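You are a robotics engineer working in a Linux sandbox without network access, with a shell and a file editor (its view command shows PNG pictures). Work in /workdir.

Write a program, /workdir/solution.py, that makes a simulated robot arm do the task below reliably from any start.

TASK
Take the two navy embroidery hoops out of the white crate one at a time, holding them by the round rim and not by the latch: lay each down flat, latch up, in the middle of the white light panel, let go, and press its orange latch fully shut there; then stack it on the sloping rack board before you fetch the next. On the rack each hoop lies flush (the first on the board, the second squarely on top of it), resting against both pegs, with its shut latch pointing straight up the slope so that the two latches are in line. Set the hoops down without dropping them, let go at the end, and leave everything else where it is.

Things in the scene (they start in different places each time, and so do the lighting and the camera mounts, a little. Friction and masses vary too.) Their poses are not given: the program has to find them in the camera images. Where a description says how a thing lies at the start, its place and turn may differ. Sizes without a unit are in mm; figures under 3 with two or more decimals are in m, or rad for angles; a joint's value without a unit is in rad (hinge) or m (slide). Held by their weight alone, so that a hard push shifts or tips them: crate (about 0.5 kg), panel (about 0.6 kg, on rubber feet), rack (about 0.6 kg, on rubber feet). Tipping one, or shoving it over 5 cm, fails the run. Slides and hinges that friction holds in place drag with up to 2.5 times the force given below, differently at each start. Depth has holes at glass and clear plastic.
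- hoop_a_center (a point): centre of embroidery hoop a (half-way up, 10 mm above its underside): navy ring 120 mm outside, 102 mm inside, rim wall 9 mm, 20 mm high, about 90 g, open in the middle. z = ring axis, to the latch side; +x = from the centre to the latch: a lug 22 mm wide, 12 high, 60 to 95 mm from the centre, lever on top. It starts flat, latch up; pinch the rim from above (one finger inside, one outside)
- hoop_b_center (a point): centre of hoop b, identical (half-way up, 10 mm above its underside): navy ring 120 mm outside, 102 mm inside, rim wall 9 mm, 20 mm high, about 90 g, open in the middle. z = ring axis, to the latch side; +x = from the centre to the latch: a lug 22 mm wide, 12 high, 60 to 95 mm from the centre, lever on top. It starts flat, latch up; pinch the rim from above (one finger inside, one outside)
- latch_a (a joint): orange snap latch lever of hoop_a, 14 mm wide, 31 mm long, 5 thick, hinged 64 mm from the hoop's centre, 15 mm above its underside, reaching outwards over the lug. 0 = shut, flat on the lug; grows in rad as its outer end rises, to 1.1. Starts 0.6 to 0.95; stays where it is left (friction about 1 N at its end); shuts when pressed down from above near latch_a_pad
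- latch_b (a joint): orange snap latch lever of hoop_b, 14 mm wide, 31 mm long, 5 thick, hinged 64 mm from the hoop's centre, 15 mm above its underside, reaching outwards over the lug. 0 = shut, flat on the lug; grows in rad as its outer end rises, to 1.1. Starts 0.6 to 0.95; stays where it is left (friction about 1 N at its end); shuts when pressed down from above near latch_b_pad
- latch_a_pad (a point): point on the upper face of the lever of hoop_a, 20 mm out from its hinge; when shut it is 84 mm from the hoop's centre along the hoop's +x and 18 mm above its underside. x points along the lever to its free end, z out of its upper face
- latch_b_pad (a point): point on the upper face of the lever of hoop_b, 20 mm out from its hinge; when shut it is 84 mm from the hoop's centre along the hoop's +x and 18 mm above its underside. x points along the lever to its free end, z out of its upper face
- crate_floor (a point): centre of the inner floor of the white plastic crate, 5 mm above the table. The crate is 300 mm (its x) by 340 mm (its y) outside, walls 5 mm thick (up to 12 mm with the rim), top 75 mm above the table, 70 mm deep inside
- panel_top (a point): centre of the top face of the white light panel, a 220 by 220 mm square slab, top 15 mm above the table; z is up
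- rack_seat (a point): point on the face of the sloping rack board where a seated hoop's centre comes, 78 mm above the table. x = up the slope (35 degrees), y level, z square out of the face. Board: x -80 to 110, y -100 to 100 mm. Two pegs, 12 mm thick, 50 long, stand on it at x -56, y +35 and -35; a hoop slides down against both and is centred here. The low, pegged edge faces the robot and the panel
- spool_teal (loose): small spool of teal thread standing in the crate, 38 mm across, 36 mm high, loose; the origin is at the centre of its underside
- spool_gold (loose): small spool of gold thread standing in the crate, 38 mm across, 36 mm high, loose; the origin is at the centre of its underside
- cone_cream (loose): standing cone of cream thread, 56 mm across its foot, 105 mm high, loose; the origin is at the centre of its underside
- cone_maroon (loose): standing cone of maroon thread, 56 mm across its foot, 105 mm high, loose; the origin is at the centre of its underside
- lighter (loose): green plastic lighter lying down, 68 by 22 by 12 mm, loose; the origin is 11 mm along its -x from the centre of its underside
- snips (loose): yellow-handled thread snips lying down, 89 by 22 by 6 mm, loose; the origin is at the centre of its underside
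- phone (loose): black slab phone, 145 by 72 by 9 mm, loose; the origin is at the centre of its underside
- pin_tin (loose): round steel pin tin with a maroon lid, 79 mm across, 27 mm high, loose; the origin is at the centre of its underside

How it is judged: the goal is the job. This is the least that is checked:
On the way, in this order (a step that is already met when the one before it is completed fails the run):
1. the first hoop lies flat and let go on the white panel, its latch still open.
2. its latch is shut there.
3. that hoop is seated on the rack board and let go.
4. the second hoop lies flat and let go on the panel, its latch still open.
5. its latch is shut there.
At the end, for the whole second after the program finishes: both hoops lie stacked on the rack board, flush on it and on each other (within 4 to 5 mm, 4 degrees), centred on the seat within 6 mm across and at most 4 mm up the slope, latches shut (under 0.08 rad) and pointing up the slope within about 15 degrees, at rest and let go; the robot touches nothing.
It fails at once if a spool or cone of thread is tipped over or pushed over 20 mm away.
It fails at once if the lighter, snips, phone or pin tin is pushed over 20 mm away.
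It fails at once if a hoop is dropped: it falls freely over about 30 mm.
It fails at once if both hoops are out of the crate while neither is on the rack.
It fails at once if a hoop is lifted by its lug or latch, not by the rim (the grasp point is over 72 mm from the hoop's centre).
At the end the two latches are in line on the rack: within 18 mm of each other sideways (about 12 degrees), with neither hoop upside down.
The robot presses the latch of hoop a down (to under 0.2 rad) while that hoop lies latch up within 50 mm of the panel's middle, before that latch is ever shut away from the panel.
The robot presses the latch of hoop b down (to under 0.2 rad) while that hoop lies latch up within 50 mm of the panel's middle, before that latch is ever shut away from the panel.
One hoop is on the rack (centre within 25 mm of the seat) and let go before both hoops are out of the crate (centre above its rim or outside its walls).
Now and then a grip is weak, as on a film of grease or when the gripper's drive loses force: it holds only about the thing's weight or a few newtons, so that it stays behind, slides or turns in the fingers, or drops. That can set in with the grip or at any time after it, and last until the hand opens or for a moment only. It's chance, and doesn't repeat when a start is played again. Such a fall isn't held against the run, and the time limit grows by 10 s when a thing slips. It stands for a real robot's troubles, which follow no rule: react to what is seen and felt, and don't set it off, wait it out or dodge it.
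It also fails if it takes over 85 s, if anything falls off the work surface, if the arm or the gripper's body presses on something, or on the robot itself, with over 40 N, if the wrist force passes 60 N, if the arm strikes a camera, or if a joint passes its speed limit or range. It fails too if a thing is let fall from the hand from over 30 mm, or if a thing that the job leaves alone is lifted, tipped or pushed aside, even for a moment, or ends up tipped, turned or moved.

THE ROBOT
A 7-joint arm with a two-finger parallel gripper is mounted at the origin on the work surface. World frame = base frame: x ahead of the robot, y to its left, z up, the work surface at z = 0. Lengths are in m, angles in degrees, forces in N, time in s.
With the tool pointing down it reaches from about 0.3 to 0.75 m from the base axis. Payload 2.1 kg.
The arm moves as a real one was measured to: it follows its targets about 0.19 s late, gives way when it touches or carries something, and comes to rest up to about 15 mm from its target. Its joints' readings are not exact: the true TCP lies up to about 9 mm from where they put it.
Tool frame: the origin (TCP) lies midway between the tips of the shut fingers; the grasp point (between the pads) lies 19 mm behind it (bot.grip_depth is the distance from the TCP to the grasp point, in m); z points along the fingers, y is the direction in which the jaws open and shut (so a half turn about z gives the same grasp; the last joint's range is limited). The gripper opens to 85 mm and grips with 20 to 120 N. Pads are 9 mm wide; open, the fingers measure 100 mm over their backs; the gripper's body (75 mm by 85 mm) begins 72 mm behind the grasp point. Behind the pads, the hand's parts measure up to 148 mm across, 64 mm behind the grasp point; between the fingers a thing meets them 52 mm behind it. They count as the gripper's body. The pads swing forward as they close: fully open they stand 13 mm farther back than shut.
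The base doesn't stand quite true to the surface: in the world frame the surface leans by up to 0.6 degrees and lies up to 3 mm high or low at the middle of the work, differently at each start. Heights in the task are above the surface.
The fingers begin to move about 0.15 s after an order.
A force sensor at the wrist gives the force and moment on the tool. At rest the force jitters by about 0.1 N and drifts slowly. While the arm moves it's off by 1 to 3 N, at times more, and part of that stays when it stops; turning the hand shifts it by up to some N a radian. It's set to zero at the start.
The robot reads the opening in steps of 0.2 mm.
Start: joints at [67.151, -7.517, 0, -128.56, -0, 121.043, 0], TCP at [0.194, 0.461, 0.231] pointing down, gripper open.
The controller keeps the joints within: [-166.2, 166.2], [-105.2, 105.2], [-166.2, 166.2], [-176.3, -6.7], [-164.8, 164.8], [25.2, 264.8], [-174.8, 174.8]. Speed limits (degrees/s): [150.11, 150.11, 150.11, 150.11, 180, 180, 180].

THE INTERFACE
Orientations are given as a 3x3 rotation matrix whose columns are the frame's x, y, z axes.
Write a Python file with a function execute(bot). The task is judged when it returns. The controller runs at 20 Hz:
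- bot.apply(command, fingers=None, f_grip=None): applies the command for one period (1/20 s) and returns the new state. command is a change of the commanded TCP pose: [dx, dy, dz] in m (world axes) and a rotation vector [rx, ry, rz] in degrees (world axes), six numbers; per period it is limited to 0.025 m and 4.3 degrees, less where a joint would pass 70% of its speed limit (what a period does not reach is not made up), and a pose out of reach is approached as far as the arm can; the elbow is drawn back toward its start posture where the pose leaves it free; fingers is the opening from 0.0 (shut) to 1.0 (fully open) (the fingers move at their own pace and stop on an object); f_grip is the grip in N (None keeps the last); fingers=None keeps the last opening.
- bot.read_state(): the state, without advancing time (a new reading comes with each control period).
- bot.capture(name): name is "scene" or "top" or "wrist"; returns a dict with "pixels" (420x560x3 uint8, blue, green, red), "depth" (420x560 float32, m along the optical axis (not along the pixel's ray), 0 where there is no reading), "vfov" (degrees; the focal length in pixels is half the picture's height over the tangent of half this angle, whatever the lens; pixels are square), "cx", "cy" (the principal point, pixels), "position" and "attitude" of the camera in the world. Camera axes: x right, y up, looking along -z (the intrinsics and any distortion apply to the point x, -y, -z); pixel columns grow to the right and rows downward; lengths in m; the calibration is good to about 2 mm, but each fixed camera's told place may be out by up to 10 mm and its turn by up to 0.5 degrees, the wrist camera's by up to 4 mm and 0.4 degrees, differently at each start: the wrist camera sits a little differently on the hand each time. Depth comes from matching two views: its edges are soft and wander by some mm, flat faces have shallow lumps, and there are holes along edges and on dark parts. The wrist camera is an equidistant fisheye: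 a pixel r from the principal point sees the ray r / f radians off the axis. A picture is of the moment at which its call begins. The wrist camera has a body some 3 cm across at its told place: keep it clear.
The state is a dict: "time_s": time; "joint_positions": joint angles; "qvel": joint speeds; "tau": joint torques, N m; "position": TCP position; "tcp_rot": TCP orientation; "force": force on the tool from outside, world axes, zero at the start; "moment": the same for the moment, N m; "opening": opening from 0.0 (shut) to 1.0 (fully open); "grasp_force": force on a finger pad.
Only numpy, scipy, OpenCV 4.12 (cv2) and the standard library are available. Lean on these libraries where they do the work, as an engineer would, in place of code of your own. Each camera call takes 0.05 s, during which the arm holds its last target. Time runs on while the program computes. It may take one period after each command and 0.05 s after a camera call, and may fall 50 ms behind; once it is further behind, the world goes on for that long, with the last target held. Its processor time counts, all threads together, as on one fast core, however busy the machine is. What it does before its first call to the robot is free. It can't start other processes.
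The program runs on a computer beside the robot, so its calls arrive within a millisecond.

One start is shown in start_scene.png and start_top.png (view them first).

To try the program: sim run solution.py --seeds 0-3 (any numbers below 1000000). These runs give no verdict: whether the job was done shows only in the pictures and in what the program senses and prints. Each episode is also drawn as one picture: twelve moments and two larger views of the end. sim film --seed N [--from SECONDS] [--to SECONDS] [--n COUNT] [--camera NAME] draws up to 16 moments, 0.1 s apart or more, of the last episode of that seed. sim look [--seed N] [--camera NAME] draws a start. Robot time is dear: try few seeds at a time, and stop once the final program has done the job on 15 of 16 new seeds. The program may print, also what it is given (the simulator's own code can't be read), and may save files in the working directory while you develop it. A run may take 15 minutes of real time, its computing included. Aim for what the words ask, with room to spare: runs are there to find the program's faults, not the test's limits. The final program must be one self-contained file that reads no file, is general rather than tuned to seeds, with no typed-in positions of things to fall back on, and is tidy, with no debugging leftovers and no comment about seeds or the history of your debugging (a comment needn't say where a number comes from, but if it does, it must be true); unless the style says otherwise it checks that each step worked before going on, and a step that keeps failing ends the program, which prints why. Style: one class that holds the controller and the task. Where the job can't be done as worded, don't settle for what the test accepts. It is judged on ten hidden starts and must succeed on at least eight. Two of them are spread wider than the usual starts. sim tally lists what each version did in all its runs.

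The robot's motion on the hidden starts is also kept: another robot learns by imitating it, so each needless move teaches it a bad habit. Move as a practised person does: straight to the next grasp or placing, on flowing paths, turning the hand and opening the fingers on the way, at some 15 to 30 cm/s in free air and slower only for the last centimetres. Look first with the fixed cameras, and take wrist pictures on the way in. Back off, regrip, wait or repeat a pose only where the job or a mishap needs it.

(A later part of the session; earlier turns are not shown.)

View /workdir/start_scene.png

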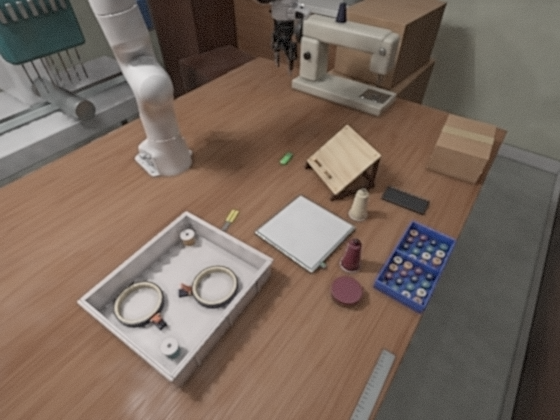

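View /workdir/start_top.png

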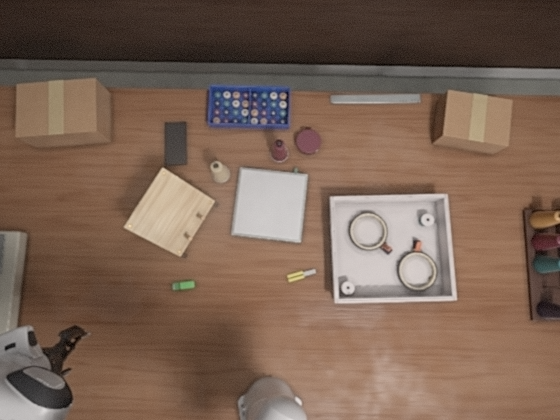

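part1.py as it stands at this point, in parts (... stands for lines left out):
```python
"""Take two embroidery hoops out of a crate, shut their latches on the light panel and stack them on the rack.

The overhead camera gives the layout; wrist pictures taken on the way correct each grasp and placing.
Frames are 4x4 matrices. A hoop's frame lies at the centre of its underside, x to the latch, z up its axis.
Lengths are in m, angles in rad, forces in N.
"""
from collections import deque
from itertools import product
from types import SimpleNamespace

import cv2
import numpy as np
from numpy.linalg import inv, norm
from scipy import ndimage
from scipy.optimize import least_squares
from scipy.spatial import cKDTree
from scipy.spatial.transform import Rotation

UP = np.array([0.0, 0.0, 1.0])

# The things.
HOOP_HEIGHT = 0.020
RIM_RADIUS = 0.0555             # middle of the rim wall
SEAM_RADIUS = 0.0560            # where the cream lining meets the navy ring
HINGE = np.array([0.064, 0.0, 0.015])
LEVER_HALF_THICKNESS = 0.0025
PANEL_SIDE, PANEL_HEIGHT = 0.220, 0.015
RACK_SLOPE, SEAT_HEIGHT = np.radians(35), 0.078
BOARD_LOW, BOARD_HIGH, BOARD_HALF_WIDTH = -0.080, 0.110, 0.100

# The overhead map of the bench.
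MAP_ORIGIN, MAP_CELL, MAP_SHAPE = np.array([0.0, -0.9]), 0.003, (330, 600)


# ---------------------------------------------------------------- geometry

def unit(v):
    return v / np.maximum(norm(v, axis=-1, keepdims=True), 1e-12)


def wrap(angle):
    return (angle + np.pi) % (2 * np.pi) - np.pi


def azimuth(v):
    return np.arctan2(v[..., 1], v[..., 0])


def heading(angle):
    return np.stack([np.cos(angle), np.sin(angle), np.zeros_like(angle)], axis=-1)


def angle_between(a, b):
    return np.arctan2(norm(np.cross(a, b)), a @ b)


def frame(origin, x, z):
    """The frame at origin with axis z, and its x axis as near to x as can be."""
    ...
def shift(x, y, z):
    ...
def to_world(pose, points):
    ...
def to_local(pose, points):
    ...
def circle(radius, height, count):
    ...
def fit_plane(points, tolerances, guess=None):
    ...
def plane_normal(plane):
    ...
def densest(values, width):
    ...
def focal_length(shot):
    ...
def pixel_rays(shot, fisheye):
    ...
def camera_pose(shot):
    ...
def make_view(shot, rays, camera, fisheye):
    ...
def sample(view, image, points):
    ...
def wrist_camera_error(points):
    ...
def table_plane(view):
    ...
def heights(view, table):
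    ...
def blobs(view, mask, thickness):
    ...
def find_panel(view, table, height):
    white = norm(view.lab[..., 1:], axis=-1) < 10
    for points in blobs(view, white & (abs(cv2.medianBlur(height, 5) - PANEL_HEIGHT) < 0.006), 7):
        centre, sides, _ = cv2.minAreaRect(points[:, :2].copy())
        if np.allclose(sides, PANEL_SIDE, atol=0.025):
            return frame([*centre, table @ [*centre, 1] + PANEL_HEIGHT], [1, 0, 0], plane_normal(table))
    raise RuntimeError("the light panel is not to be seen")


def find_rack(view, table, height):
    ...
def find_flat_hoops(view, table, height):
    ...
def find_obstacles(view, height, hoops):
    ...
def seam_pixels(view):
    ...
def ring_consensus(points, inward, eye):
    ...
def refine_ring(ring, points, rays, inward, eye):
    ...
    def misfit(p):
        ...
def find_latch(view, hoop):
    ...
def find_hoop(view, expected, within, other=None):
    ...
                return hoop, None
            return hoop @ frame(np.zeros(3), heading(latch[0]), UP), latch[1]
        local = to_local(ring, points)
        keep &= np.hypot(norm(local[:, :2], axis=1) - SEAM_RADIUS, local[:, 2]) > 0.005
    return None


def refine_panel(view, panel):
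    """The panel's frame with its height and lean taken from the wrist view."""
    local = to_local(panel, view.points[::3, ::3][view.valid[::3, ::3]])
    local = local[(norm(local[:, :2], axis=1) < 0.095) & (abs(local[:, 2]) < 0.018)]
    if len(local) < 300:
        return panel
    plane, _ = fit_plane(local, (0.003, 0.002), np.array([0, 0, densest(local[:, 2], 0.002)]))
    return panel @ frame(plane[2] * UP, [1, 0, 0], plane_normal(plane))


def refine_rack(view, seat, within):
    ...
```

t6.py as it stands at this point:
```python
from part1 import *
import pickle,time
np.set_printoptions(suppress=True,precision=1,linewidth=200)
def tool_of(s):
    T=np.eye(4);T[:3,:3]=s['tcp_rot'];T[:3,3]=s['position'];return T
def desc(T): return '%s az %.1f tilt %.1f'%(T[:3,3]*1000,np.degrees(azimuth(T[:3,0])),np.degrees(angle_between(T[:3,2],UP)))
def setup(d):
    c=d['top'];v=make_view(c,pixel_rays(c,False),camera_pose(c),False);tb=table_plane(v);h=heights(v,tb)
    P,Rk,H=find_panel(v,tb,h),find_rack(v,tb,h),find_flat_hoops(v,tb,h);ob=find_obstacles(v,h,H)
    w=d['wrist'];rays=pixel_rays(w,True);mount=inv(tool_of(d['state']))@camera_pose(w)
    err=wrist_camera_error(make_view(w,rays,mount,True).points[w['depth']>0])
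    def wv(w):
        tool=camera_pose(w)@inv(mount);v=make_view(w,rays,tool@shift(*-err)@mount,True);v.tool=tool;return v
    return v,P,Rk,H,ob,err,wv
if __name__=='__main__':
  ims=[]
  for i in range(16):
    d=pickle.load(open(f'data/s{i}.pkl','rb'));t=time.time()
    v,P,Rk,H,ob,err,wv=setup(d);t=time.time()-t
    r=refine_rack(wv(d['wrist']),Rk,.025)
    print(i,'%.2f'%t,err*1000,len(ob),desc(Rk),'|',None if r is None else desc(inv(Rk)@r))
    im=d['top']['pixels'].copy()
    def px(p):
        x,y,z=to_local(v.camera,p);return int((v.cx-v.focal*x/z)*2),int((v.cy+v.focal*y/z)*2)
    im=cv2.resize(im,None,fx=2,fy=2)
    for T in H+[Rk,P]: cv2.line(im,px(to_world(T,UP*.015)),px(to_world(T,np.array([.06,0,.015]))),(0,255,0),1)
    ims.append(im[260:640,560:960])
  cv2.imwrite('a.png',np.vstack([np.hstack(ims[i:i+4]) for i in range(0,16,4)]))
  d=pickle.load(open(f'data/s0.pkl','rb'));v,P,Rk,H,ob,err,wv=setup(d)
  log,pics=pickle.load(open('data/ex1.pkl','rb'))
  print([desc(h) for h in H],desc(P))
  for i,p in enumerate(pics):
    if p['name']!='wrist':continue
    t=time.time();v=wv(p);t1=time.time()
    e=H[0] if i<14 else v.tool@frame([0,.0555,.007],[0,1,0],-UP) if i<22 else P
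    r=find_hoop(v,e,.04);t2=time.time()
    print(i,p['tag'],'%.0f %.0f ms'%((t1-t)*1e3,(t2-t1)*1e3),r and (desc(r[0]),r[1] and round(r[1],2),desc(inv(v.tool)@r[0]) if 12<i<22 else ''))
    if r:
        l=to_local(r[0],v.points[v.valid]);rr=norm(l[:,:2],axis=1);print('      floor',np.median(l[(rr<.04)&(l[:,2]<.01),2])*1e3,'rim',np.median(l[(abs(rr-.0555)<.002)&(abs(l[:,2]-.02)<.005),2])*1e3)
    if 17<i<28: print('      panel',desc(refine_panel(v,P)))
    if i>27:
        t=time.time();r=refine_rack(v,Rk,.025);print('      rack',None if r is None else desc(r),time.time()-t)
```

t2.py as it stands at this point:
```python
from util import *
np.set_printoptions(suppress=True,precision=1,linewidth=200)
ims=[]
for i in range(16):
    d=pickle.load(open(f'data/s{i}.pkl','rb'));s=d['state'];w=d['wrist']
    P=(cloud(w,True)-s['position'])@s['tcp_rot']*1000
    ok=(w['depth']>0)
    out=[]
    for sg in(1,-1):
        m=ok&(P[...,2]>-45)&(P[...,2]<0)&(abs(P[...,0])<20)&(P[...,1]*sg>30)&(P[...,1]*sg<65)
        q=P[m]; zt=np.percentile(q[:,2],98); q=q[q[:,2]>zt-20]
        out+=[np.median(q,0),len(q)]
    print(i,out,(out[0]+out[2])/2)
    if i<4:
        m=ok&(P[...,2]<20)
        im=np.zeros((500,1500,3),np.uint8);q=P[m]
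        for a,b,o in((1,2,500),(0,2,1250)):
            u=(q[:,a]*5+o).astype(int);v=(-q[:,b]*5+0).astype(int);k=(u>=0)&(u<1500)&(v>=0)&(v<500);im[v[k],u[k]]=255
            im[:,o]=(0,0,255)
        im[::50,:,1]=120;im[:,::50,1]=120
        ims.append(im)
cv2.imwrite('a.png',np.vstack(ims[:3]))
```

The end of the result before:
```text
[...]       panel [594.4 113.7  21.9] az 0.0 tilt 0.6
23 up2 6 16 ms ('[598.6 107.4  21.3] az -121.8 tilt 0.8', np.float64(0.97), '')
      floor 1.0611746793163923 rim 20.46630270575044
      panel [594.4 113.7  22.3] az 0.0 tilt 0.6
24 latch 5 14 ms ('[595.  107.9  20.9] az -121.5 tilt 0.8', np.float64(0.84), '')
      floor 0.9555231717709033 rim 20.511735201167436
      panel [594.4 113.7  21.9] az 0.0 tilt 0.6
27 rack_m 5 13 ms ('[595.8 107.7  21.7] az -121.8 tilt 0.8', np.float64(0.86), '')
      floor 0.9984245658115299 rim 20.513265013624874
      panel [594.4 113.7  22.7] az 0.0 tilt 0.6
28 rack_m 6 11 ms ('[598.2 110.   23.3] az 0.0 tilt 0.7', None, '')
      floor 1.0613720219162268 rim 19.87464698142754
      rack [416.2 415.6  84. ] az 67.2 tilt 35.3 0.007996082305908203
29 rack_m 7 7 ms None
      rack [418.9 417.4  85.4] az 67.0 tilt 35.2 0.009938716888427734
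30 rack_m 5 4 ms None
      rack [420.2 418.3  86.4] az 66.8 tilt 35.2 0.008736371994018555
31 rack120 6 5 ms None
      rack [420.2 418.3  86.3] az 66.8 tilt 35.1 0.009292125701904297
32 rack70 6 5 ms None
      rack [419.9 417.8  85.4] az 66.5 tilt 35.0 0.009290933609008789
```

```bash
cd /workdir; python3 - <<'E'
s=open('part1.py').read()
s=s.replace("SEAM_RADIUS = 0.0560 ","SEAM_RADIUS = 0.0557 ")
s=s.replace('''PANEL_SIDE, PANEL_HEIGHT = 0.220, 0.015
RACK_SLOPE, SEAT_HEIGHT = np.radians(35), 0.078
BOARD_LOW, BOARD_HIGH, BOARD_HALF_WIDTH = -0.080, 0.110, 0.100
''','''PANEL_SIDE, PANEL_HEIGHT = 0.220, 0.015
RACK_SLOPE, SEAT_HEIGHT = np.radians(35), 0.078
# Flat faces: their middle and half size in their frame, and the mix of L, a and b in which they stand out.
PANEL_FACE = SimpleNamespace(middle=[0, 0, 0], half=[0.110, 0.110, 0], tint=[0, -1, -1])
BOARD_FACE = SimpleNamespace(middle=[0.015, 0, 0], half=[0.095, 0.100, 0], tint=[0, -1.5, 1])

# The hand.
STROKE = 0.085                  # full opening
PINCH_OPENING = 0.028
GRIP_FORCE = 60
TIP_HEIGHT = 0.0045             # of the fingertips above a held hoop's underside
TIP_HALF_WIDTH = 0.007          # of the shut fingertips, along the jaws' direction
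HAND_OUTLINE = np.array([(0, 0, 0), (-0.082, 0, -0.155)] + [
    (i * x, j * y, z) for i in (1, -1) for j in (1, -1) for x, y, z in [
        (0.004, 0.021, 0), (0.007, 0.026, -0.030), (0.012, 0.035, -0.055), (0.015, 0.055, -0.070),
        (0.015, 0.070, -0.085), (0.040, 0.045, -0.091)]])

# The motion.
PERIOD = 0.05
SPEED, CREEP_SPEED, ACCELERATION = 0.28, 0.03, 0.7
TURN_RADIUS = 0.25              # a turn is paced like a move along an arc of this radius
RESPONSE = np.array([0, 0.05, 0.15, 0.25, 0.25, 0.18, 0.08, 0.04])  # the arm's pose as a mix of its latest targets
LAG = 0.19
WRIST_RANGE = np.radians(150)
ATTEMPTS = 6
''')
s=s.replace('''        centre, sides, _ = cv2.minAreaRect''','''        centre, sides, turn = cv2.minAreaRect''').replace('''            return frame([*centre, table @ [*centre, 1] + PANEL_HEIGHT], [1, 0, 0], plane_normal(table))''','''            top = [*centre, table @ [*centre, 1] + PANEL_HEIGHT]
            return frame(top, heading(np.radians(turn)), plane_normal(table))''')
s=s[:s.index('def refine_panel')]+'''def refine_face(view, pose, face, within=0.030):
    """The frame of a flat rectangular face, corrected by its plane and its outline, or None."""
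    local = to_local(pose, view.points[::3, ::3][view.valid[::3, ::3]])
    local = local[np.all(abs(local - face.middle) < np.add(face.half, [-0.010, -0.010, 0.025]), axis=1)]
    if len(local) < 300:
        return None
    plane, _ = fit_plane(local, (0.005, 0.003, 0.002), np.array([0, 0, densest(local[:, 2], 0.003)]))
    if norm(plane[:2]) > 0.1:
        return None
    pose = pose @ frame(plane[2] * UP, [1, 0, 0], plane_normal(plane))

    # Scan outwards across each edge for the end of the face's colour, where nothing stands in front of it.
    colour = view.lab @ np.float32(face.tint)
    level = (view.points @ np.float32(pose[:3, 2]) - np.float32(pose[:3, 2] @ pose[:3, 3])) * view.valid
    steps = np.arange(-within - 0.008, within + 0.008, 0.0005)
    along = np.linspace(-0.085, 0.085, 35)
    rows, offsets = [], []
    for outward in heading(np.arange(4) * np.pi / 2):
        edge = face.middle + outward * face.half + along[:, None] * np.cross(UP, outward)
        scan = to_world(pose, edge[:, None] + steps[:, None] * outward)
        fading = -ndimage.gaussian_filter1d(sample(view, colour, scan), 3, order=1)
        for (x, y, _), fade, rise in zip(edge, fading, sample(view, level, scan)):
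            i = 16 + fade[16:-16].argmax()
            rise = rise[i - 14:i + 15]
            if fade[i] > 0.5 and rise[0] > -0.003 and rise[-1] < -0.005 and rise.max() < 0.004:
                rows.append([*outward[:2], x * outward[1] - y * outward[0]])
                offsets.append(steps[i])
    if len(rows) < 16 or np.abs(rows)[:, :2].sum(axis=0).min() < 6:
        return None
    rows, offsets = np.array(rows), np.array(offsets)
    x, y, turn = least_squares(lambda p: rows @ p - offsets, np.zeros(3), loss="soft_l1", f_scale=0.0007).x
    return pose @ frame([x, y, 0], heading(turn), UP)
'''
open('part1.py','w').write(s)
E
cat > part2.py <<'E'


# ---------------------------------------------------------------- grasps and paths

def to_vector(pose):
    """A tool pose as x, y, z, tilt about x and y, and yaw. The yaw is wound so that the last joint stays in range."""
    axis = np.cross(-UP, pose[:3, 2])
    tilt = unit(axis) * angle_between(-UP, pose[:3, 2])
    yaw, bearing = azimuth(Rotation.from_rotvec(-tilt).apply(pose[:3, 0])), azimuth(pose[:3, 3])
    return np.array([*pose[:3, 3], *tilt[:2], bearing + wrap(yaw - bearing)])


def rotations(vectors):
    """The tool's orientation for each pose vector."""
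    tilt, yaw = vectors[..., 3:] * [1, 1, 0], vectors[..., 3:] * [0, 0, 1]
    return Rotation.from_rotvec(tilt) * Rotation.from_rotvec(yaw) * Rotation.from_rotvec([np.pi, 0, 0])


def placed(vectors, points):
    """Tool-frame points in the world, for each pose vector."""
    return points @ rotations(vectors).as_matrix().transpose(0, 2, 1) + vectors[:, None, :3]


def extent(delta):
    return max(norm(delta[:3]), TURN_RADIUS * norm(delta[3:]))


def make_stroke(delta, start, speed=SPEED, at_least=2 * PERIOD):
    """A straight, eased change of the pose vector. Strokes that overlap in time add up to a flowing path."""
    ramp = np.clip(min(np.sqrt(extent(delta) / ACCELERATION), speed / ACCELERATION), at_least / 2, None)
    return SimpleNamespace(delta=delta, start=start, ramp=ramp, end=start + ramp + max(extent(delta) / speed, ramp))


def progress(stroke, time):
    def covered(t):
        easing = np.clip(t, 0, stroke.ramp)
        return (easing - stroke.ramp / np.pi * np.sin(np.pi * easing / stroke.ramp)) / 2 + np.maximum(t - stroke.ramp, 0)

    cruise = stroke.end - stroke.start - stroke.ramp
    return (covered(time - stroke.start) - covered(time - stroke.start - cruise)) / cruise


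def path_at(goal, strokes, time):
    return goal - sum(np.multiply.outer(1 - progress(stroke, time), stroke.delta) for stroke in strokes)


def move_by(offset):
    return np.array([*offset, 0, 0, 0])


def rim_grip(bearing, side, lean=0.0):
    """The tool's frame in the hoop's, pinching the rim at a bearing from the latch, the hoop on one side of the jaws."""
    outward = heading(bearing)
    across = side * np.cross(outward, UP)
    fingers = -UP * np.cos(lean) - across * np.sin(lean)
    pinch_height = 0.012
    return frame(RIM_RADIUS * outward + pinch_height * UP + (pinch_height - TIP_HEIGHT) * fingers, across, fingers)


def lever_press(angle):
    """The tool's frame in the hoop's when the shut fingertips' outer edge lies on the lever, near its end."""
    along, off = np.array([np.cos(angle), 0, np.sin(angle)]), np.array([-np.sin(angle), 0, np.cos(angle)])
    return frame(HINGE + 0.025 * along + LEVER_HALF_THICKNESS * off - [TIP_HALF_WIDTH, 0, 0], [0, -1, 0], -UP)


def hoop_outline(hoop, shut):
    """Points along the top of a hoop and its latch."""
    latch = [(0.080, 0, 0.020 if shut else 0.042), (0.095, 0, 0.020 if shut else 0.034)]
    return to_world(hoop, np.vstack([circle(RIM_RADIUS, HOOP_HEIGHT, 36), latch]))


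def map_cells(points):
    cells = np.clip(((points[..., :2] - MAP_ORIGIN) / MAP_CELL).astype(int), 0, np.subtract(MAP_SHAPE, 1))
    return cells[..., 0], cells[..., 1]


def height_map(points, floor):
    """The height of the highest point within 18 mm of each cell."""
    cells = np.full(MAP_SHAPE, floor, np.float32)
    np.maximum.at(cells, map_cells(points), np.float32(points[:, 2]))
    return cv2.dilate(cells, cv2.getStructuringElement(cv2.MORPH_ELLIPSE, (13, 13)))


def awkwardness(vectors, obstacles):
    """The cost of hand poses for being near obstacles, at the edge of the reach or beyond the wrist's range."""
    room = obstacles.query(placed(vectors, HAND_OUTLINE), distance_upper_bound=0.035)[0].min(axis=1)
    reach, twist = norm(vectors[:, :2], axis=1), abs(azimuth(vectors) - vectors[:, 5])
    return ((np.maximum(0.035 - room, 0) / 0.008) ** 3 + (np.maximum(abs(reach - 0.53) - 0.18, 0) / 0.02) ** 2
            + 1000 * (twist > WRIST_RANGE))


# ---------------------------------------------------------------- the robot and its task

class HoopStacker:
    """Drives the arm and does the job. A step that goes wrong raises RuntimeError with the reason."""

    def __init__(self, bot):
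        self.bot = bot
        self.state = bot.read_state()
        self.command = to_vector(self.tool)         # the arm's present target
        self.goal = self.command.copy()             # where the planned strokes end
        self.strokes = []
        self.clock = 0.0                            # time along the strokes
        self.trim = np.zeros(6)                     # offsets the arm's sag and friction
        self.recent_path = deque([self.goal.copy()] * len(RESPONSE), len(RESPONSE))
        self.recent_force = deque([self.state["force"]], 8)
        self.opening = STROKE

        self.hoop = None                            # frame of the hoop being handled, when last seen lying
        self.other = None                           # frame of the other hoop
        self.held = None                            # the hoop's frame in the tool's while it is gripped
        self.lever = None                           # its lever's angle, when last seen
        self.shut = False                           # whether it has been pressed shut
        self.level = 0                              # hoops on the rack so far
        self.survey()

    # ------------------------------------------------------------ moving

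    @property
    def tool(self):
        return frame(self.state["position"], self.state["tcp_rot"][:, 0], self.state["tcp_rot"][:, 2])

    @property
    def gap(self):
        return self.state["opening"] * STROKE

    @property
    def end(self):
        return max([self.clock] + [stroke.end for stroke in self.strokes])

    def step(self):
        """One control period along the strokes, steering out the arm's departure from its usual response."""
        self.clock += PERIOD
        self.strokes = [stroke for stroke in self.strokes if stroke.end > self.clock]
        error = RESPONSE @ self.recent_path - to_vector(self.tool)
        error[5] = wrap(error[5])
        self.trim = np.clip(self.trim + 2.5 * PERIOD * error, *np.outer([-1, 1], [0.025] * 3 + [0.1] * 3))
        self.recent_path.appendleft(path_at(self.goal, self.strokes, self.clock))
        change = self.recent_path[0] + self.trim + 0.25 * error - self.command
        change /= max(1, norm(change[:3]) / 0.024, norm(change[3:]) / np.radians(4.2))
        turn = (rotations(self.command + change) * rotations(self.command).inv()).as_rotvec(degrees=True)
        self.command = self.command + change
        self.state = self.bot.apply([*change[:3], *turn], self.opening / STROKE, GRIP_FORCE)

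        jolt = norm(self.state["force"] - np.median(self.recent_force, axis=0))
        self.recent_force.append(self.state["force"])
        if self.held is not None and self.gap < 0.0015:
            self.hoop, self.held = self.tool @ self.held, None
            raise RuntimeError("the hoop slipped out of the fingers")
        if jolt > 25:
            self.rest()
            self.recent_force.extend([self.state["force"]] * 8)
            raise RuntimeError("the hand ran into something")

    def run_until(self, time):
        while self.clock < time - PERIOD / 2:
            self.step()

    def add_stroke(self, delta, start=None, **pace):
        self.strokes.append(make_stroke(delta, self.clock if start is None else max(start, self.clock), **pace))
        self.goal = self.goal + delta
        return self.strokes[-1]

    def steer(self, old, new):
        """Bends the planned path from one target pose to another."""
        delta = to_vector(new) - to_vector(old)
        delta[5] = wrap(delta[5])
        self.add_stroke(delta, at_least=0.3)

    def rest(self):
        """Drops the planned strokes and stays where the hand is, leaning lightly on whatever it touches."""
        here = to_vector(self.tool)
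        here[5] = self.command[5] + wrap(here[5] - self.command[5])
        self.strokes, self.goal, self.trim = [], here, self.command - here
        self.trim[:3] /= max(1, norm(self.trim[:3]) / 0.006)
        self.recent_path.extend([here] * len(RESPONSE))

    def brake(self):
        """Drops the planned strokes and eases to a stop."""
        here, velocity = (path_at(self.goal, self.strokes, self.clock + t) for t in (0, PERIOD))
        velocity = (velocity - here) / PERIOD
        ramp = 0.25
        self.strokes = [SimpleNamespace(delta=velocity * ramp, start=self.clock - ramp, ramp=ramp, end=self.clock + ramp)]
        self.goal = here + velocity * ramp / 2
        self.run_until(self.end + LAG)

    def travel(self, target, approach, lift=np.zeros(3)):
        """Plans lifting, crossing and coming down along the approach as one path, as low and round as is clear.

        Returns the crossing and the descending stroke.
        """
        things, body = [self.obstacles, hoop_outline(self.other, self.level > 0)], HAND_OUTLINE
        if self.held is None:
            things.append(hoop_outline(self.hoop, self.shut))
        else:
            body = np.vstack([body, to_world(self.held, np.vstack([circle(0.060, 0, 12), (0.095, 0, 0)]))])
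        surface = height_map(np.vstack(things), self.panel[2, 3])
        finish = to_vector(target)

        def route(height, lift_overlap, descent_overlap):
            first, last = self.goal + move_by(lift), finish - move_by(approach)
            first[2], last[2] = max(first[2], height), max(last[2], height)
            up = make_stroke(first - self.goal, self.clock)
            cross = make_stroke(last - first, up.end - lift_overlap * (up.end - up.start))
            duration = make_stroke(finish - last, 0).end
            down = make_stroke(finish - last, max(cross.end - descent_overlap * duration, up.end - PERIOD))
            # A crossing that would pass close to the base bows outwards.
            middle = (first + last)[:3] * [0.5, 0.5, 0]
            bow = move_by(unit(middle) * max(0.40 - norm(middle), 0) * (norm(cross.delta[:3]) > 0.4))
            half = (cross.end - cross.start) / 2
            return [up, cross, down, make_stroke(bow, cross.start, at_least=half),
                    make_stroke(-bow, cross.start + half, at_least=half)]

        def is_clear(strokes):
            cross = strokes[1]
            times = np.arange(cross.start, cross.end, PERIOD)
            done = progress(cross, times)
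            times = times[np.minimum(done, 1 - done) * extent(cross.delta) > 0.005]
            if not len(times):
                return True
            points = placed(path_at(finish, self.strokes + strokes, times), body)
            return np.all(points[..., 2] > surface[map_cells(points)] + 0.015)

        overlaps = (1.0, 0.85, 0.7, 0.55, 0.4)
        height = next((z for z in np.arange(0.04, 0.22, 0.008) if is_clear(route(z, 0.4, 0.4))), 0.22)
        lift_overlap = next((k for k in overlaps if is_clear(route(height, k, 0.4))), 0.4)
        descent_overlap = next((k for k in overlaps if is_clear(route(height, lift_overlap, k))), 0.4)
        strokes = route(height, lift_overlap, descent_overlap)
        self.strokes, self.goal = self.strokes + strokes, finish
        return strokes[1:3]

    def touch(self, direction, contact, threshold, free=0.005, beyond=0.008):
        """Follows the planned strokes and creeps on until the force is felt, at most a little beyond the contact point.

        Nothing is expected to touch until the hand is within the free distance of that point.
        Returns whether the force was felt.
        """
        remaining = (contact - self.goal[:3]) @ direction + beyond
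        self.add_stroke(move_by(remaining * direction), self.end - 0.2, speed=CREEP_SPEED)
        deadline = self.end + 2 * LAG
        unloaded = np.median(self.recent_force, axis=0)
        felt = False
        while self.clock < deadline and not felt:
            self.step()
            push = (unloaded - self.state["force"]) @ direction
            if (contact - self.state["position"]) @ direction < free:
                felt = push > threshold
            elif push > 10:
                self.rest()
                raise RuntimeError("something was in the way")
            else:
                unloaded = np.median(self.recent_force, axis=0)
        self.rest()
        return felt

    def grip(self, planned):
        """Closes the fingers on the rim."""
        self.opening = 0.0
        deadline = self.clock + 0.8
        while self.clock < deadline and (self.state["grasp_force"] < GRIP_FORCE / 2 or self.gap > 0.013):
            self.step()
        if not 0.002 < self.gap < 0.013 or self.state["grasp_force"] < GRIP_FORCE / 2:
            raise RuntimeError("the fingers got no firm hold of the rim")
        self.held = inv(planned)

    def release(self):
        if self.held is not None:
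            self.hoop, self.held = self.tool @ self.held, None
        self.opening = PINCH_OPENING
        deadline = self.clock + 1.0
        while self.gap < 0.010:
            if self.clock > deadline:
                raise RuntimeError("the fingers did not open")
            self.step()

    # ------------------------------------------------------------ looking

    def survey(self):
        """Calibrates the wrist camera on the open fingers and takes the layout from overhead."""
        shot = self.bot.capture("wrist")
        self.wrist_rays, self.told_mount = pixel_rays(shot, True), inv(self.tool) @ camera_pose(shot)
        hand = make_view(shot, self.wrist_rays, self.told_mount, True)
        self.mount = shift(*-wrist_camera_error(hand.points[hand.valid])) @ self.told_mount

        view, table, height = self.look_overhead()
        self.panel, self.seat = find_panel(view, table, height), find_rack(view, table, height)
        hoops = find_flat_hoops(view, table, height)
        if len(hoops) < 2:
            raise RuntimeError("two hoops are not to be seen")
        self.obstacles = find_obstacles(view, height, hoops)
        self.registered = False
        self.hoop, self.other = min([hoops, hoops[::-1]], key=lambda pair: self.plan_to_panel(*pair)[0])

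    def look_overhead(self):
        shot = self.bot.capture("top")
        view = make_view(shot, pixel_rays(shot, False), camera_pose(shot), False)
        table = table_plane(view)
        return view, table, heights(view, table)

    def look(self):
        shot = self.bot.capture("wrist")
        self.recent_path.appendleft(self.recent_path[0])
        self.recent_path.appendleft(self.recent_path[0])
        tool = camera_pose(shot) @ inv(self.told_mount)
        view = make_view(shot, self.wrist_rays, tool @ self.mount, True)
        view.tool = tool
        self.recent_path.popleft()
        return view

    def see_hoop(self, view, within=0.040):
        """Updates the lying hoop's pose from a wrist view. Returns whether it was there."""
        found = find_hoop(view, self.hoop, within, self.other)
        if found is None:
            return False
        if not self.registered:
            # The overhead camera's error is much the same for the things nearby.
            offset = found[0][:3, 3] - self.hoop[:3, 3]
            self.obstacles, self.registered = self.obstacles + offset, True
            self.other, self.panel = shift(*offset) @ self.other, shift(*offset) @ self.panel
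        self.hoop, self.lever = found
        return True

    def see_held_hoop(self, view):
        """Updates the hoop's pose in the hand from a wrist view."""
        found = find_hoop(view, view.tool @ self.held, 0.075, self.other)
        if found is None or abs(norm(to_local(found[0], view.tool[:3, 3])) - RIM_RADIUS) > 0.020:
            raise RuntimeError("the hoop is not to be seen in the hand")
        self.held = inv(view.tool) @ found[0]

    # ------------------------------------------------------------ planning

    def rack_grip(self):
        """The grip opposite the latch. It leans if the wrist would otherwise be straight (singular) at the rack."""
        skew = wrap(azimuth(self.seat[:3, 0]) - azimuth(self.seat[:3, 3]))
        return rim_grip(np.pi, -1, np.clip(np.sin(RACK_SLOPE) * (np.radians(22) - skew), 0, np.radians(14)))

    def on_panel(self, bearing):
        return frame(self.panel[:3, 3], heading(bearing), self.panel[:3, 2])

    def obstacle_tree(self, other):
        return cKDTree(np.vstack([self.obstacles[::2], hoop_outline(other, self.level > 0)]))

    def plan_to_panel(self, hoop, other):
        """The cost, grip and latch bearing on the panel that leave the hand room and need the least turning."""
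        obstacles = self.obstacle_tree(other)
        grips = [rim_grip(bearing, side) for bearing in np.radians(np.arange(60, 301, 15)) for side in (1, -1)]
        picks = np.array([to_vector(hoop @ grip) for grip in grips])
        pick_costs = awkwardness(picks, obstacles) + 0.3 * abs(picks[:, 5] - self.goal[5])

        bearings = np.radians(np.arange(0, 360, 15))

        def at_panel(grip):
            vectors = np.tile(to_vector(grip), (len(bearings), 1))
            vectors[:, :3] = self.panel[:3, 3] + Rotation.from_rotvec(np.outer(bearings, UP)).apply(grip[:3, 3])
            vectors[:, 5] = azimuth(vectors) + wrap(vectors[:, 5] + bearings - azimuth(vectors))
            return vectors

        presses, regrips = at_panel(lever_press(0.0)), at_panel(self.rack_grip())
        last_turn = regrips[:, 5] - to_vector(self.seat @ self.rack_grip())[5]
        panel_costs = awkwardness(presses, obstacles) + awkwardness(regrips, obstacles) + 0.6 * last_turn ** 2
        plans = []
        for i in np.argsort(pick_costs)[:np.sum(pick_costs < pick_costs.min() + 8)]:
            lays = at_panel(grips[i])
            costs = (pick_costs[i] + panel_costs + awkwardness(lays, obstacles)
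                     + 0.4 * (lays[:, 5] - picks[i, 5]) ** 2 + 2 * abs(lays[:, 5] - presses[:, 5]))
            plans.append((costs.min(), grips[i], bearings[costs.argmin()]))
        return min(plans, key=lambda plan: plan[0])

    # ------------------------------------------------------------ the steps of the job

    def reach(self, pose_in_hoop, standoff, opening):
        """Brings the hand to a standoff above a pose on the lying hoop, steering by wrist pictures on the way in."""
        def target():
            return self.hoop @ shift(0, 0, standoff) @ pose_in_hoop()

        aim = target()
        cross, down = self.travel(aim, -0.020 * self.hoop[:3, 2])
        self.run_until(cross.start + 0.25)
        self.opening = opening
        for time in sorted({max(cross.end - 0.6, self.clock), max(down.end - 0.3, self.clock)}):
            self.run_until(time)
            seen = self.see_hoop(self.look())
            if extent(to_vector(target()) - to_vector(aim)) > 0.1:
                raise RuntimeError("the hoop lies otherwise than expected")
            self.steer(aim, target())
            aim = target()
        if not seen:
            raise RuntimeError("the hoop is not where it was")
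        return down

    def pick(self, grip):
        standoff = 0.012
        down = self.reach(lambda: grip, standoff, PINCH_OPENING)
        if self.shut and self.lever is not None and self.lever > 0.15:
            self.shut = False
            raise RuntimeError("the latch is still open")
        self.add_stroke(move_by(-standoff * self.hoop[:3, 2]), down.end - 0.2, at_least=0.4)
        deadline = self.end + 1.0
        while norm(self.state["position"] - self.goal[:3]) > 0.004:
            if self.clock > deadline:
                raise RuntimeError("the fingers could not get down around the rim")
            self.step()
        self.grip(grip)

    def carry(self, place, approach, refine):
        """Brings the held hoop to a place, steering by wrist pictures of both on the way in.

        refine(view) updates the place from a picture and returns whether it was seen.
        """
        def target():
            return place() @ inv(self.held)

        aim = target()
        cross, down = self.travel(aim, place()[:3, :3] @ approach, 0.030 * (self.tool @ self.held)[:3, 2])
        seen = False
        for time in (cross.end - 0.7, min(cross.end, down.end - 0.25)):
            self.run_until(time)
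            view = self.look()
            self.see_held_hoop(view)
            seen |= refine(view)
            self.steer(aim, target())
            aim = target()
        return seen

    def see_panel(self, view):
        panel = refine_face(view, self.panel, PANEL_FACE)
        self.panel = self.panel if panel is None else panel
        return panel is not None

    def see_rack(self, view):
        seat = refine_face(view, self.seat, BOARD_FACE)
        self.seat = self.seat if seat is None else seat
        return seat is not None

    def lay_on_panel(self, bearing):
        standoff = 0.008
        self.carry(lambda: self.on_panel(bearing) @ shift(0, 0, standoff), -0.025 * UP, self.see_panel)
        normal = self.panel[:3, 2]
        if not self.touch(-normal, self.goal[:3] - standoff * normal, 3.5, beyond=0.015):
            raise RuntimeError("the hoop did not touch the panel")
        self.release()

    def lies_on_panel(self):
        x, y, z = to_local(self.panel, self.hoop[:3, 3])
        return np.hypot(x, y) < 0.025 and abs(z) < 0.005 and angle_between(self.hoop[:3, 2], UP) < 0.1

    def press_latch(self):
        """Follows the lever's arc down with the shut fingertips, so that the hoop stays put, and presses it home."""
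        def start_angle():
            return np.clip(0.95 if self.lever is None else self.lever, 0.3, 1.0) + 0.1

        down = self.reach(lambda: lever_press(start_angle()), 0.004, 0.0)
        if not self.lies_on_panel() or self.lever is None:
            raise RuntimeError("the hoop does not lie latch up in the middle of the panel")
        start = down.end - 0.15
        for angle in (0.55 * start_angle(), 0.15):
            chord = (self.hoop @ lever_press(angle))[:3, 3] - self.goal[:3]
            start = self.add_stroke(move_by(chord), start, speed=0.05).end - 0.1
        home = (self.hoop @ lever_press(0.0))[:3, 3]
        felt = self.touch(-self.hoop[:3, 2], home, 8.0, free=0.040, beyond=0.015)
        if not felt or abs((self.state["position"] - home) @ self.hoop[:3, 2]) > 0.004:
            raise RuntimeError("the latch did not go home")
        self.shut = True

    def stack_place(self):
        return self.seat @ shift(0, 0, self.level * HOOP_HEIGHT)

    def seat_on_rack(self):
        """Lands the hoop a little up the slope, slides it against the pegs, lets go and backs off."""
        uphill, standoff = 0.005, 0.008
        approach = np.array([-0.008, 0, self.level * HOOP_HEIGHT - 0.060])
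        if not self.carry(lambda: self.stack_place() @ shift(uphill, 0, standoff), approach, self.see_rack):
            raise RuntimeError("the rack is not to be seen from the hand")
        slope, _, normal = self.seat[:3, :3].T
        self.touch(-normal, self.goal[:3] - standoff * normal, 3.0)
        self.touch(-slope, (self.stack_place() @ inv(self.held))[:3, 3], 5.0, free=0.020)
        self.release()
        self.run_until(self.add_stroke(move_by(0.070 * normal)).end - 0.15)

    def check_seated(self):
        view = self.look()
        self.see_rack(view)
        if not self.see_hoop(view):
            raise RuntimeError("the hoop is not to be seen on the rack")
        error = inv(self.stack_place()) @ self.hoop
        if (np.any(abs(error[:3, 3]) > [0.003, 0.004, 0.003]) or angle_between(error[:3, 2], UP) > np.radians(3)
                or abs(azimuth(error[:3, 0])) > np.radians(5)):
            raise RuntimeError("the hoop is not seated squarely")

    def recover(self):
        self.brake()
        if self.held is None:
            self.release()
            self.see_hoop(self.look(), 0.2)

    def stack_hoop(self):
        """Takes the present hoop from wherever it is to its place on the rack."""
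        if not self.shut and (self.held is not None or not self.lies_on_panel()):
            _, grip, bearing = self.plan_to_panel(self.hoop, self.other)
            if self.held is None:
                self.pick(grip)
            self.lay_on_panel(bearing)
        if not self.shut:
            self.press_latch()
        if self.held is None:
            self.pick(self.rack_grip())
        self.seat_on_rack()
        self.check_seated()

    def run(self):
        for self.level in range(2):
            for attempt in range(ATTEMPTS):
                try:
                    if attempt:
                        self.recover()
                    self.stack_hoop()
                    break
                except RuntimeError as mishap:
                    print(f"{self.state['time_s']:.1f} s, hoop {self.level + 1}: {mishap}")
            else:
                raise RuntimeError(f"hoop {self.level + 1} went wrong {ATTEMPTS} times")
            self.hoop, self.other, self.shut = self.other, self.hoop, False
        self.run_until(self.end + LAG)


def execute(bot):
    cv2.setNumThreads(1)
    cv2.cvtColor(np.zeros((1, 1, 3), np.uint8), cv2.COLOR_BGR2LAB)      # builds OpenCV's colour tables beforehand
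    try:
        HoopStacker(bot).run()
        print("Both hoops are stacked on the rack.")
    except RuntimeError as reason:
        print(f"Stopped: {reason}.")
E
python3 - <<'E'
s=open('/workdir/part2.py').read()
s=s.replace('''        self.recent_path.appendleft(self.recent_path[0])
        self.recent_path.appendleft(self.recent_path[0])
''','''        self.recent_path.appendleft(self.recent_path[0])
''').replace("        self.recent_path.popleft()\n","")
open('/workdir/solution.py','w').write(open('/workdir/part1.py').read().replace("from itertools import product\n","")+s)
E
rm part1.py part2.py
cat > wrap.py <<'E'

# ======== development wrapper
import pickle as _p, traceback as _tb, hashlib as _h, time as _t
np.set_printoptions(suppress=True,precision=1,linewidth=200)
_exec=execute
def _d(T): return '%s az %.1f tilt %.1f'%(T[:3,3]*1000,np.degrees(azimuth(T[:3,0])),np.degrees(angle_between(T[:3,2],UP*np.sign(T[2,2]))))
class _Bot:
    def __init__(s,b): s.b=b;s.log=[];s.pics=[];s.tag='';s.o=None;s.notes=[];s.st=None
    def read_state(s): s.st=s.b.read_state();return s.st
    def capture(s,n):
        c=s.b.capture(n);s.pics.append(dict(c,name=n,tag=s.tag,t=s.st['time_s'],state=s.st));return c
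    def apply(s,c,f=None,g=None):
        f=_fault(s,f)
        s.st=s.b.apply(c,f,g);o=s.o
        s.log.append(dict(s.st,tag=s.tag,ref=o.recent_path[0],exp=RESPONSE@o.recent_path,cmd=o.command,trim=o.trim,f=f,held=o.held is not None));return s.st
def _fault(s,f): return f
def execute(bot):
    B=_Bot(bot)
    def note(*a): B.notes.append('%5.2f '%B.st['time_s']+' '.join(map(str,a)))
    def hook(name,after=None,tag=False):
        f=getattr(HoopStacker,name)
        def g(self,*a,**k):
            B.o=self
            if tag: B.tag=name;note('>',name)
            r=f(self,*a,**k)
            if after: after(self,r,a)
            return r
        setattr(HoopStacker,name,g)
    hook('survey',lambda o,r,a:note('seat',_d(o.seat),'skew %.0f'%np.degrees(azimuth(o.seat[:3,0])-azimuth(o.seat[:3,3])),'hoop',_d(o.hoop)))
    for n in('pick','lay_on_panel','seat_on_rack','recover'):hook(n,None,True)
    hook('press_latch',lambda o,r,a:note(' press at',to_local(o.hoop,o.state['position'])*1000),True)
    hook('see_hoop',lambda o,r,a:note(' hoop',r,_d(o.hoop),o.lever and round(o.lever,2)))
    hook('see_held_hoop',lambda o,r,a:note(' held',_d(o.held)))
    hook('see_panel',lambda o,r,a:note(' panel',r,_d(o.panel)))
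    hook('see_rack',lambda o,r,a:note(' rack',r,_d(o.seat)))
    hook('grip',lambda o,r,a:note(' grip err',_d(inv(a[0])@inv(o.hoop)@o.tool),'gap %.1f'%(o.gap*1e3)))
    hook('touch',lambda o,r,a:note(' touch',r,'short by %.1f'%((a[1]-o.state['position'])@a[0]*1e3), _d(inv(o.stack_place())@o.tool@o.held) if B.tag=='seat_on_rack' else _d(inv(o.panel)@o.tool@o.held) if o.held is not None else ''))
    hook('plan_to_panel',lambda o,r,a:note(' plan cost %.1f grip %.0f bearing %.0f'%(r[0],np.degrees(azimuth(r[1][:3,3])),np.degrees(r[2]))))
    hook('check_seated',lambda o,r,a:print('%.1f SEATED'%o.state['time_s'],_d(inv(o.stack_place())@o.hoop),'lever',o.lever and round(o.lever,2)),True)
    try: _exec(B)
    except Exception: print(_tb.format_exc())
    fin={n:bot.capture(n) for n in('wrist','scene','top')}
    h=_h.md5(np.asarray(fin['top']['position']).tobytes()).hexdigest()[:6]
    print('id',h)
    open(f'/workdir/runs/{h}.txt','w').write('\n'.join(B.notes)+'\n')
    _p.dump((B.log,B.pics,fin),open(f'/workdir/runs/{h}.pkl','wb'))
E
mkdir -p runs; cat > go.sh <<'E'
#!/bin/bash
cd /workdir; cat solution.py wrap.py $2 > dev.py; sim run dev.py --seeds $1
E
chmod +x go.sh
cat > fake.py <<'E'
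# offline smoke test of planning on saved first frames
import pickle,time,sys
from solution import *
for i in range(16):
    d=pickle.load(open(f'data/s{i}.pkl','rb'))
    class B:
        def read_state(s):return d['state']
        def capture(s,n):return d[n]
    t=time.time();o=HoopStacker(B());t1=time.time()
    out=[]
    for a,b in((o.hoop,o.other),(o.other,shift(9,9,9))):
        c,g,be=o.plan_to_panel(a,b)
        out.append('cost %.1f grip %4.0f yaws %s'%(c,np.degrees(azimuth(g[:3,3])),np.degrees([to_vector(T)[5] for T in(a@g,o.on_panel(be)@g,o.on_panel(be)@o.rack_grip(),o.seat@o.rack_grip())]).round()))
    t2=time.time();cr,dn=o.travel(o.hoop@g,-.02*UP);t3=time.time()
    print(i,'%.2f %.3f %.3f'%(t1-t,(t2-t1)/2,t3-t2),out,'%.2f %.2f %.2f'%(cr.end,dn.start,dn.delta[2]))
E
OMP_NUM_THREADS=1 python3 fake.py
```

```text
0 0.17 0.011 0.005 ['cost 1.0 grip  180 yaws [ 72.  -0.   0. -24.]', 'cost 2.1 grip  150 yaws [  6. -45. -15. -24.]'] 3.72 3.49 -0.03
1 0.12 0.011 0.007 ['cost 2.8 grip  165 yaws [ 56. -45. -30. -38.]', 'cost 3.2 grip  -60 yaws [-16. -90. -30. -38.]'] 2.95 2.69 -0.08
2 0.09 0.011 0.006 ['cost 2.3 grip -165 yaws [-114.  -60.  -75.  -31.]', 'cost 3.0 grip   60 yaws [-31.  -0. -60. -31.]'] 3.35 2.83 -0.07
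3 0.09 0.011 0.007 ['cost 6.8 grip  135 yaws [118.  45.  90. -25.]', 'cost 8.1 grip  -75 yaws [ 98.  15.  90. -25.]'] 3.20 2.92 -0.09
4 0.09 0.011 0.005 ['cost 17.7 grip  -60 yaws [ 54.  -0.  60. -29.]', 'cost 23.6 grip  150 yaws [ 27. -30.  -0. -29.]'] 3.47 3.24 -0.03
5 0.08 0.011 0.005 ['cost 16.6 grip  150 yaws [-160.   15. -135.  -25.]', 'cost 18.7 grip -165 yaws [  89. -120. -135.  -25.]'] 3.22 2.81 -0.06
6 0.09 0.012 0.005 ['cost 2.0 grip -165 yaws [ 88.  60.  45. -37.]', 'cost 2.0 grip  180 yaws [-11.  45.  45. -37.]'] 3.98 3.68 -0.03
7 0.08 0.010 0.007 ['cost 37.9 grip -135 yaws [-25.  45.  -0. -35.]', 'cost 42.4 grip   75 yaws [ 32. -15. -90. -35.]'] 3.19 2.92 -0.08
8 0.09 0.011 0.007 ['cost 3.8 grip  180 yaws [ -47. -135. -135.  -27.]', 'cost 6.1 grip   90 yaws [  18.  -45. -135.  -27.]'] 3.06 2.79 -0.08
9 0.08 0.011 0.006 ['cost 3.3 grip  150 yaws [ -9.  30.  60. -26.]', 'cost 3.4 grip -120 yaws [ 50.  75.  15. -26.]'] 3.76 3.43 -0.06
10 0.08 0.009 0.008 ['cost 7.6 grip -105 yaws [-153.   15.  -60.  -29.]', 'cost 8.7 grip  105 yaws [-20.  45. -60. -29.]'] 3.92 3.66 -0.08
11 0.09 0.012 0.005 ['cost 1.5 grip  180 yaws [ 50.  60.  60. -27.]', 'cost 4.2 grip   90 yaws [ 20.   0. -90. -27.]'] 3.32 2.95 -0.05
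12 0.08 0.010 0.006 ['cost 1.1 grip  180 yaws [ 49.  -0.  -0. -32.]', 'cost 2.5 grip   60 yaws [  4.  15. -45. -32.]'] 3.33 2.89 -0.07
13 0.09 0.012 0.006 ['cost 10.0 grip  180 yaws [-36. -60. -60. -31.]', 'cost 10.7 grip  120 yaws [-168. -120.  -60.  -31.]'] 2.93 2.48 -0.07
14 0.08 0.011 0.006 ['cost 2.2 grip -135 yaws [  6.  45.  -0. -27.]', 'cost 4.8 grip  180 yaws [-168.   -0.   -0.  -27.]'] 3.45 2.94 -0.06
15 0.08 0.011 0.005 ['cost 1.8 grip  180 yaws [ 92.  45.  45. -33.]', 'cost 4.8 grip  120 yaws [-17.   0.  60. -33.]'] 3.98 3.61 -0.05
```

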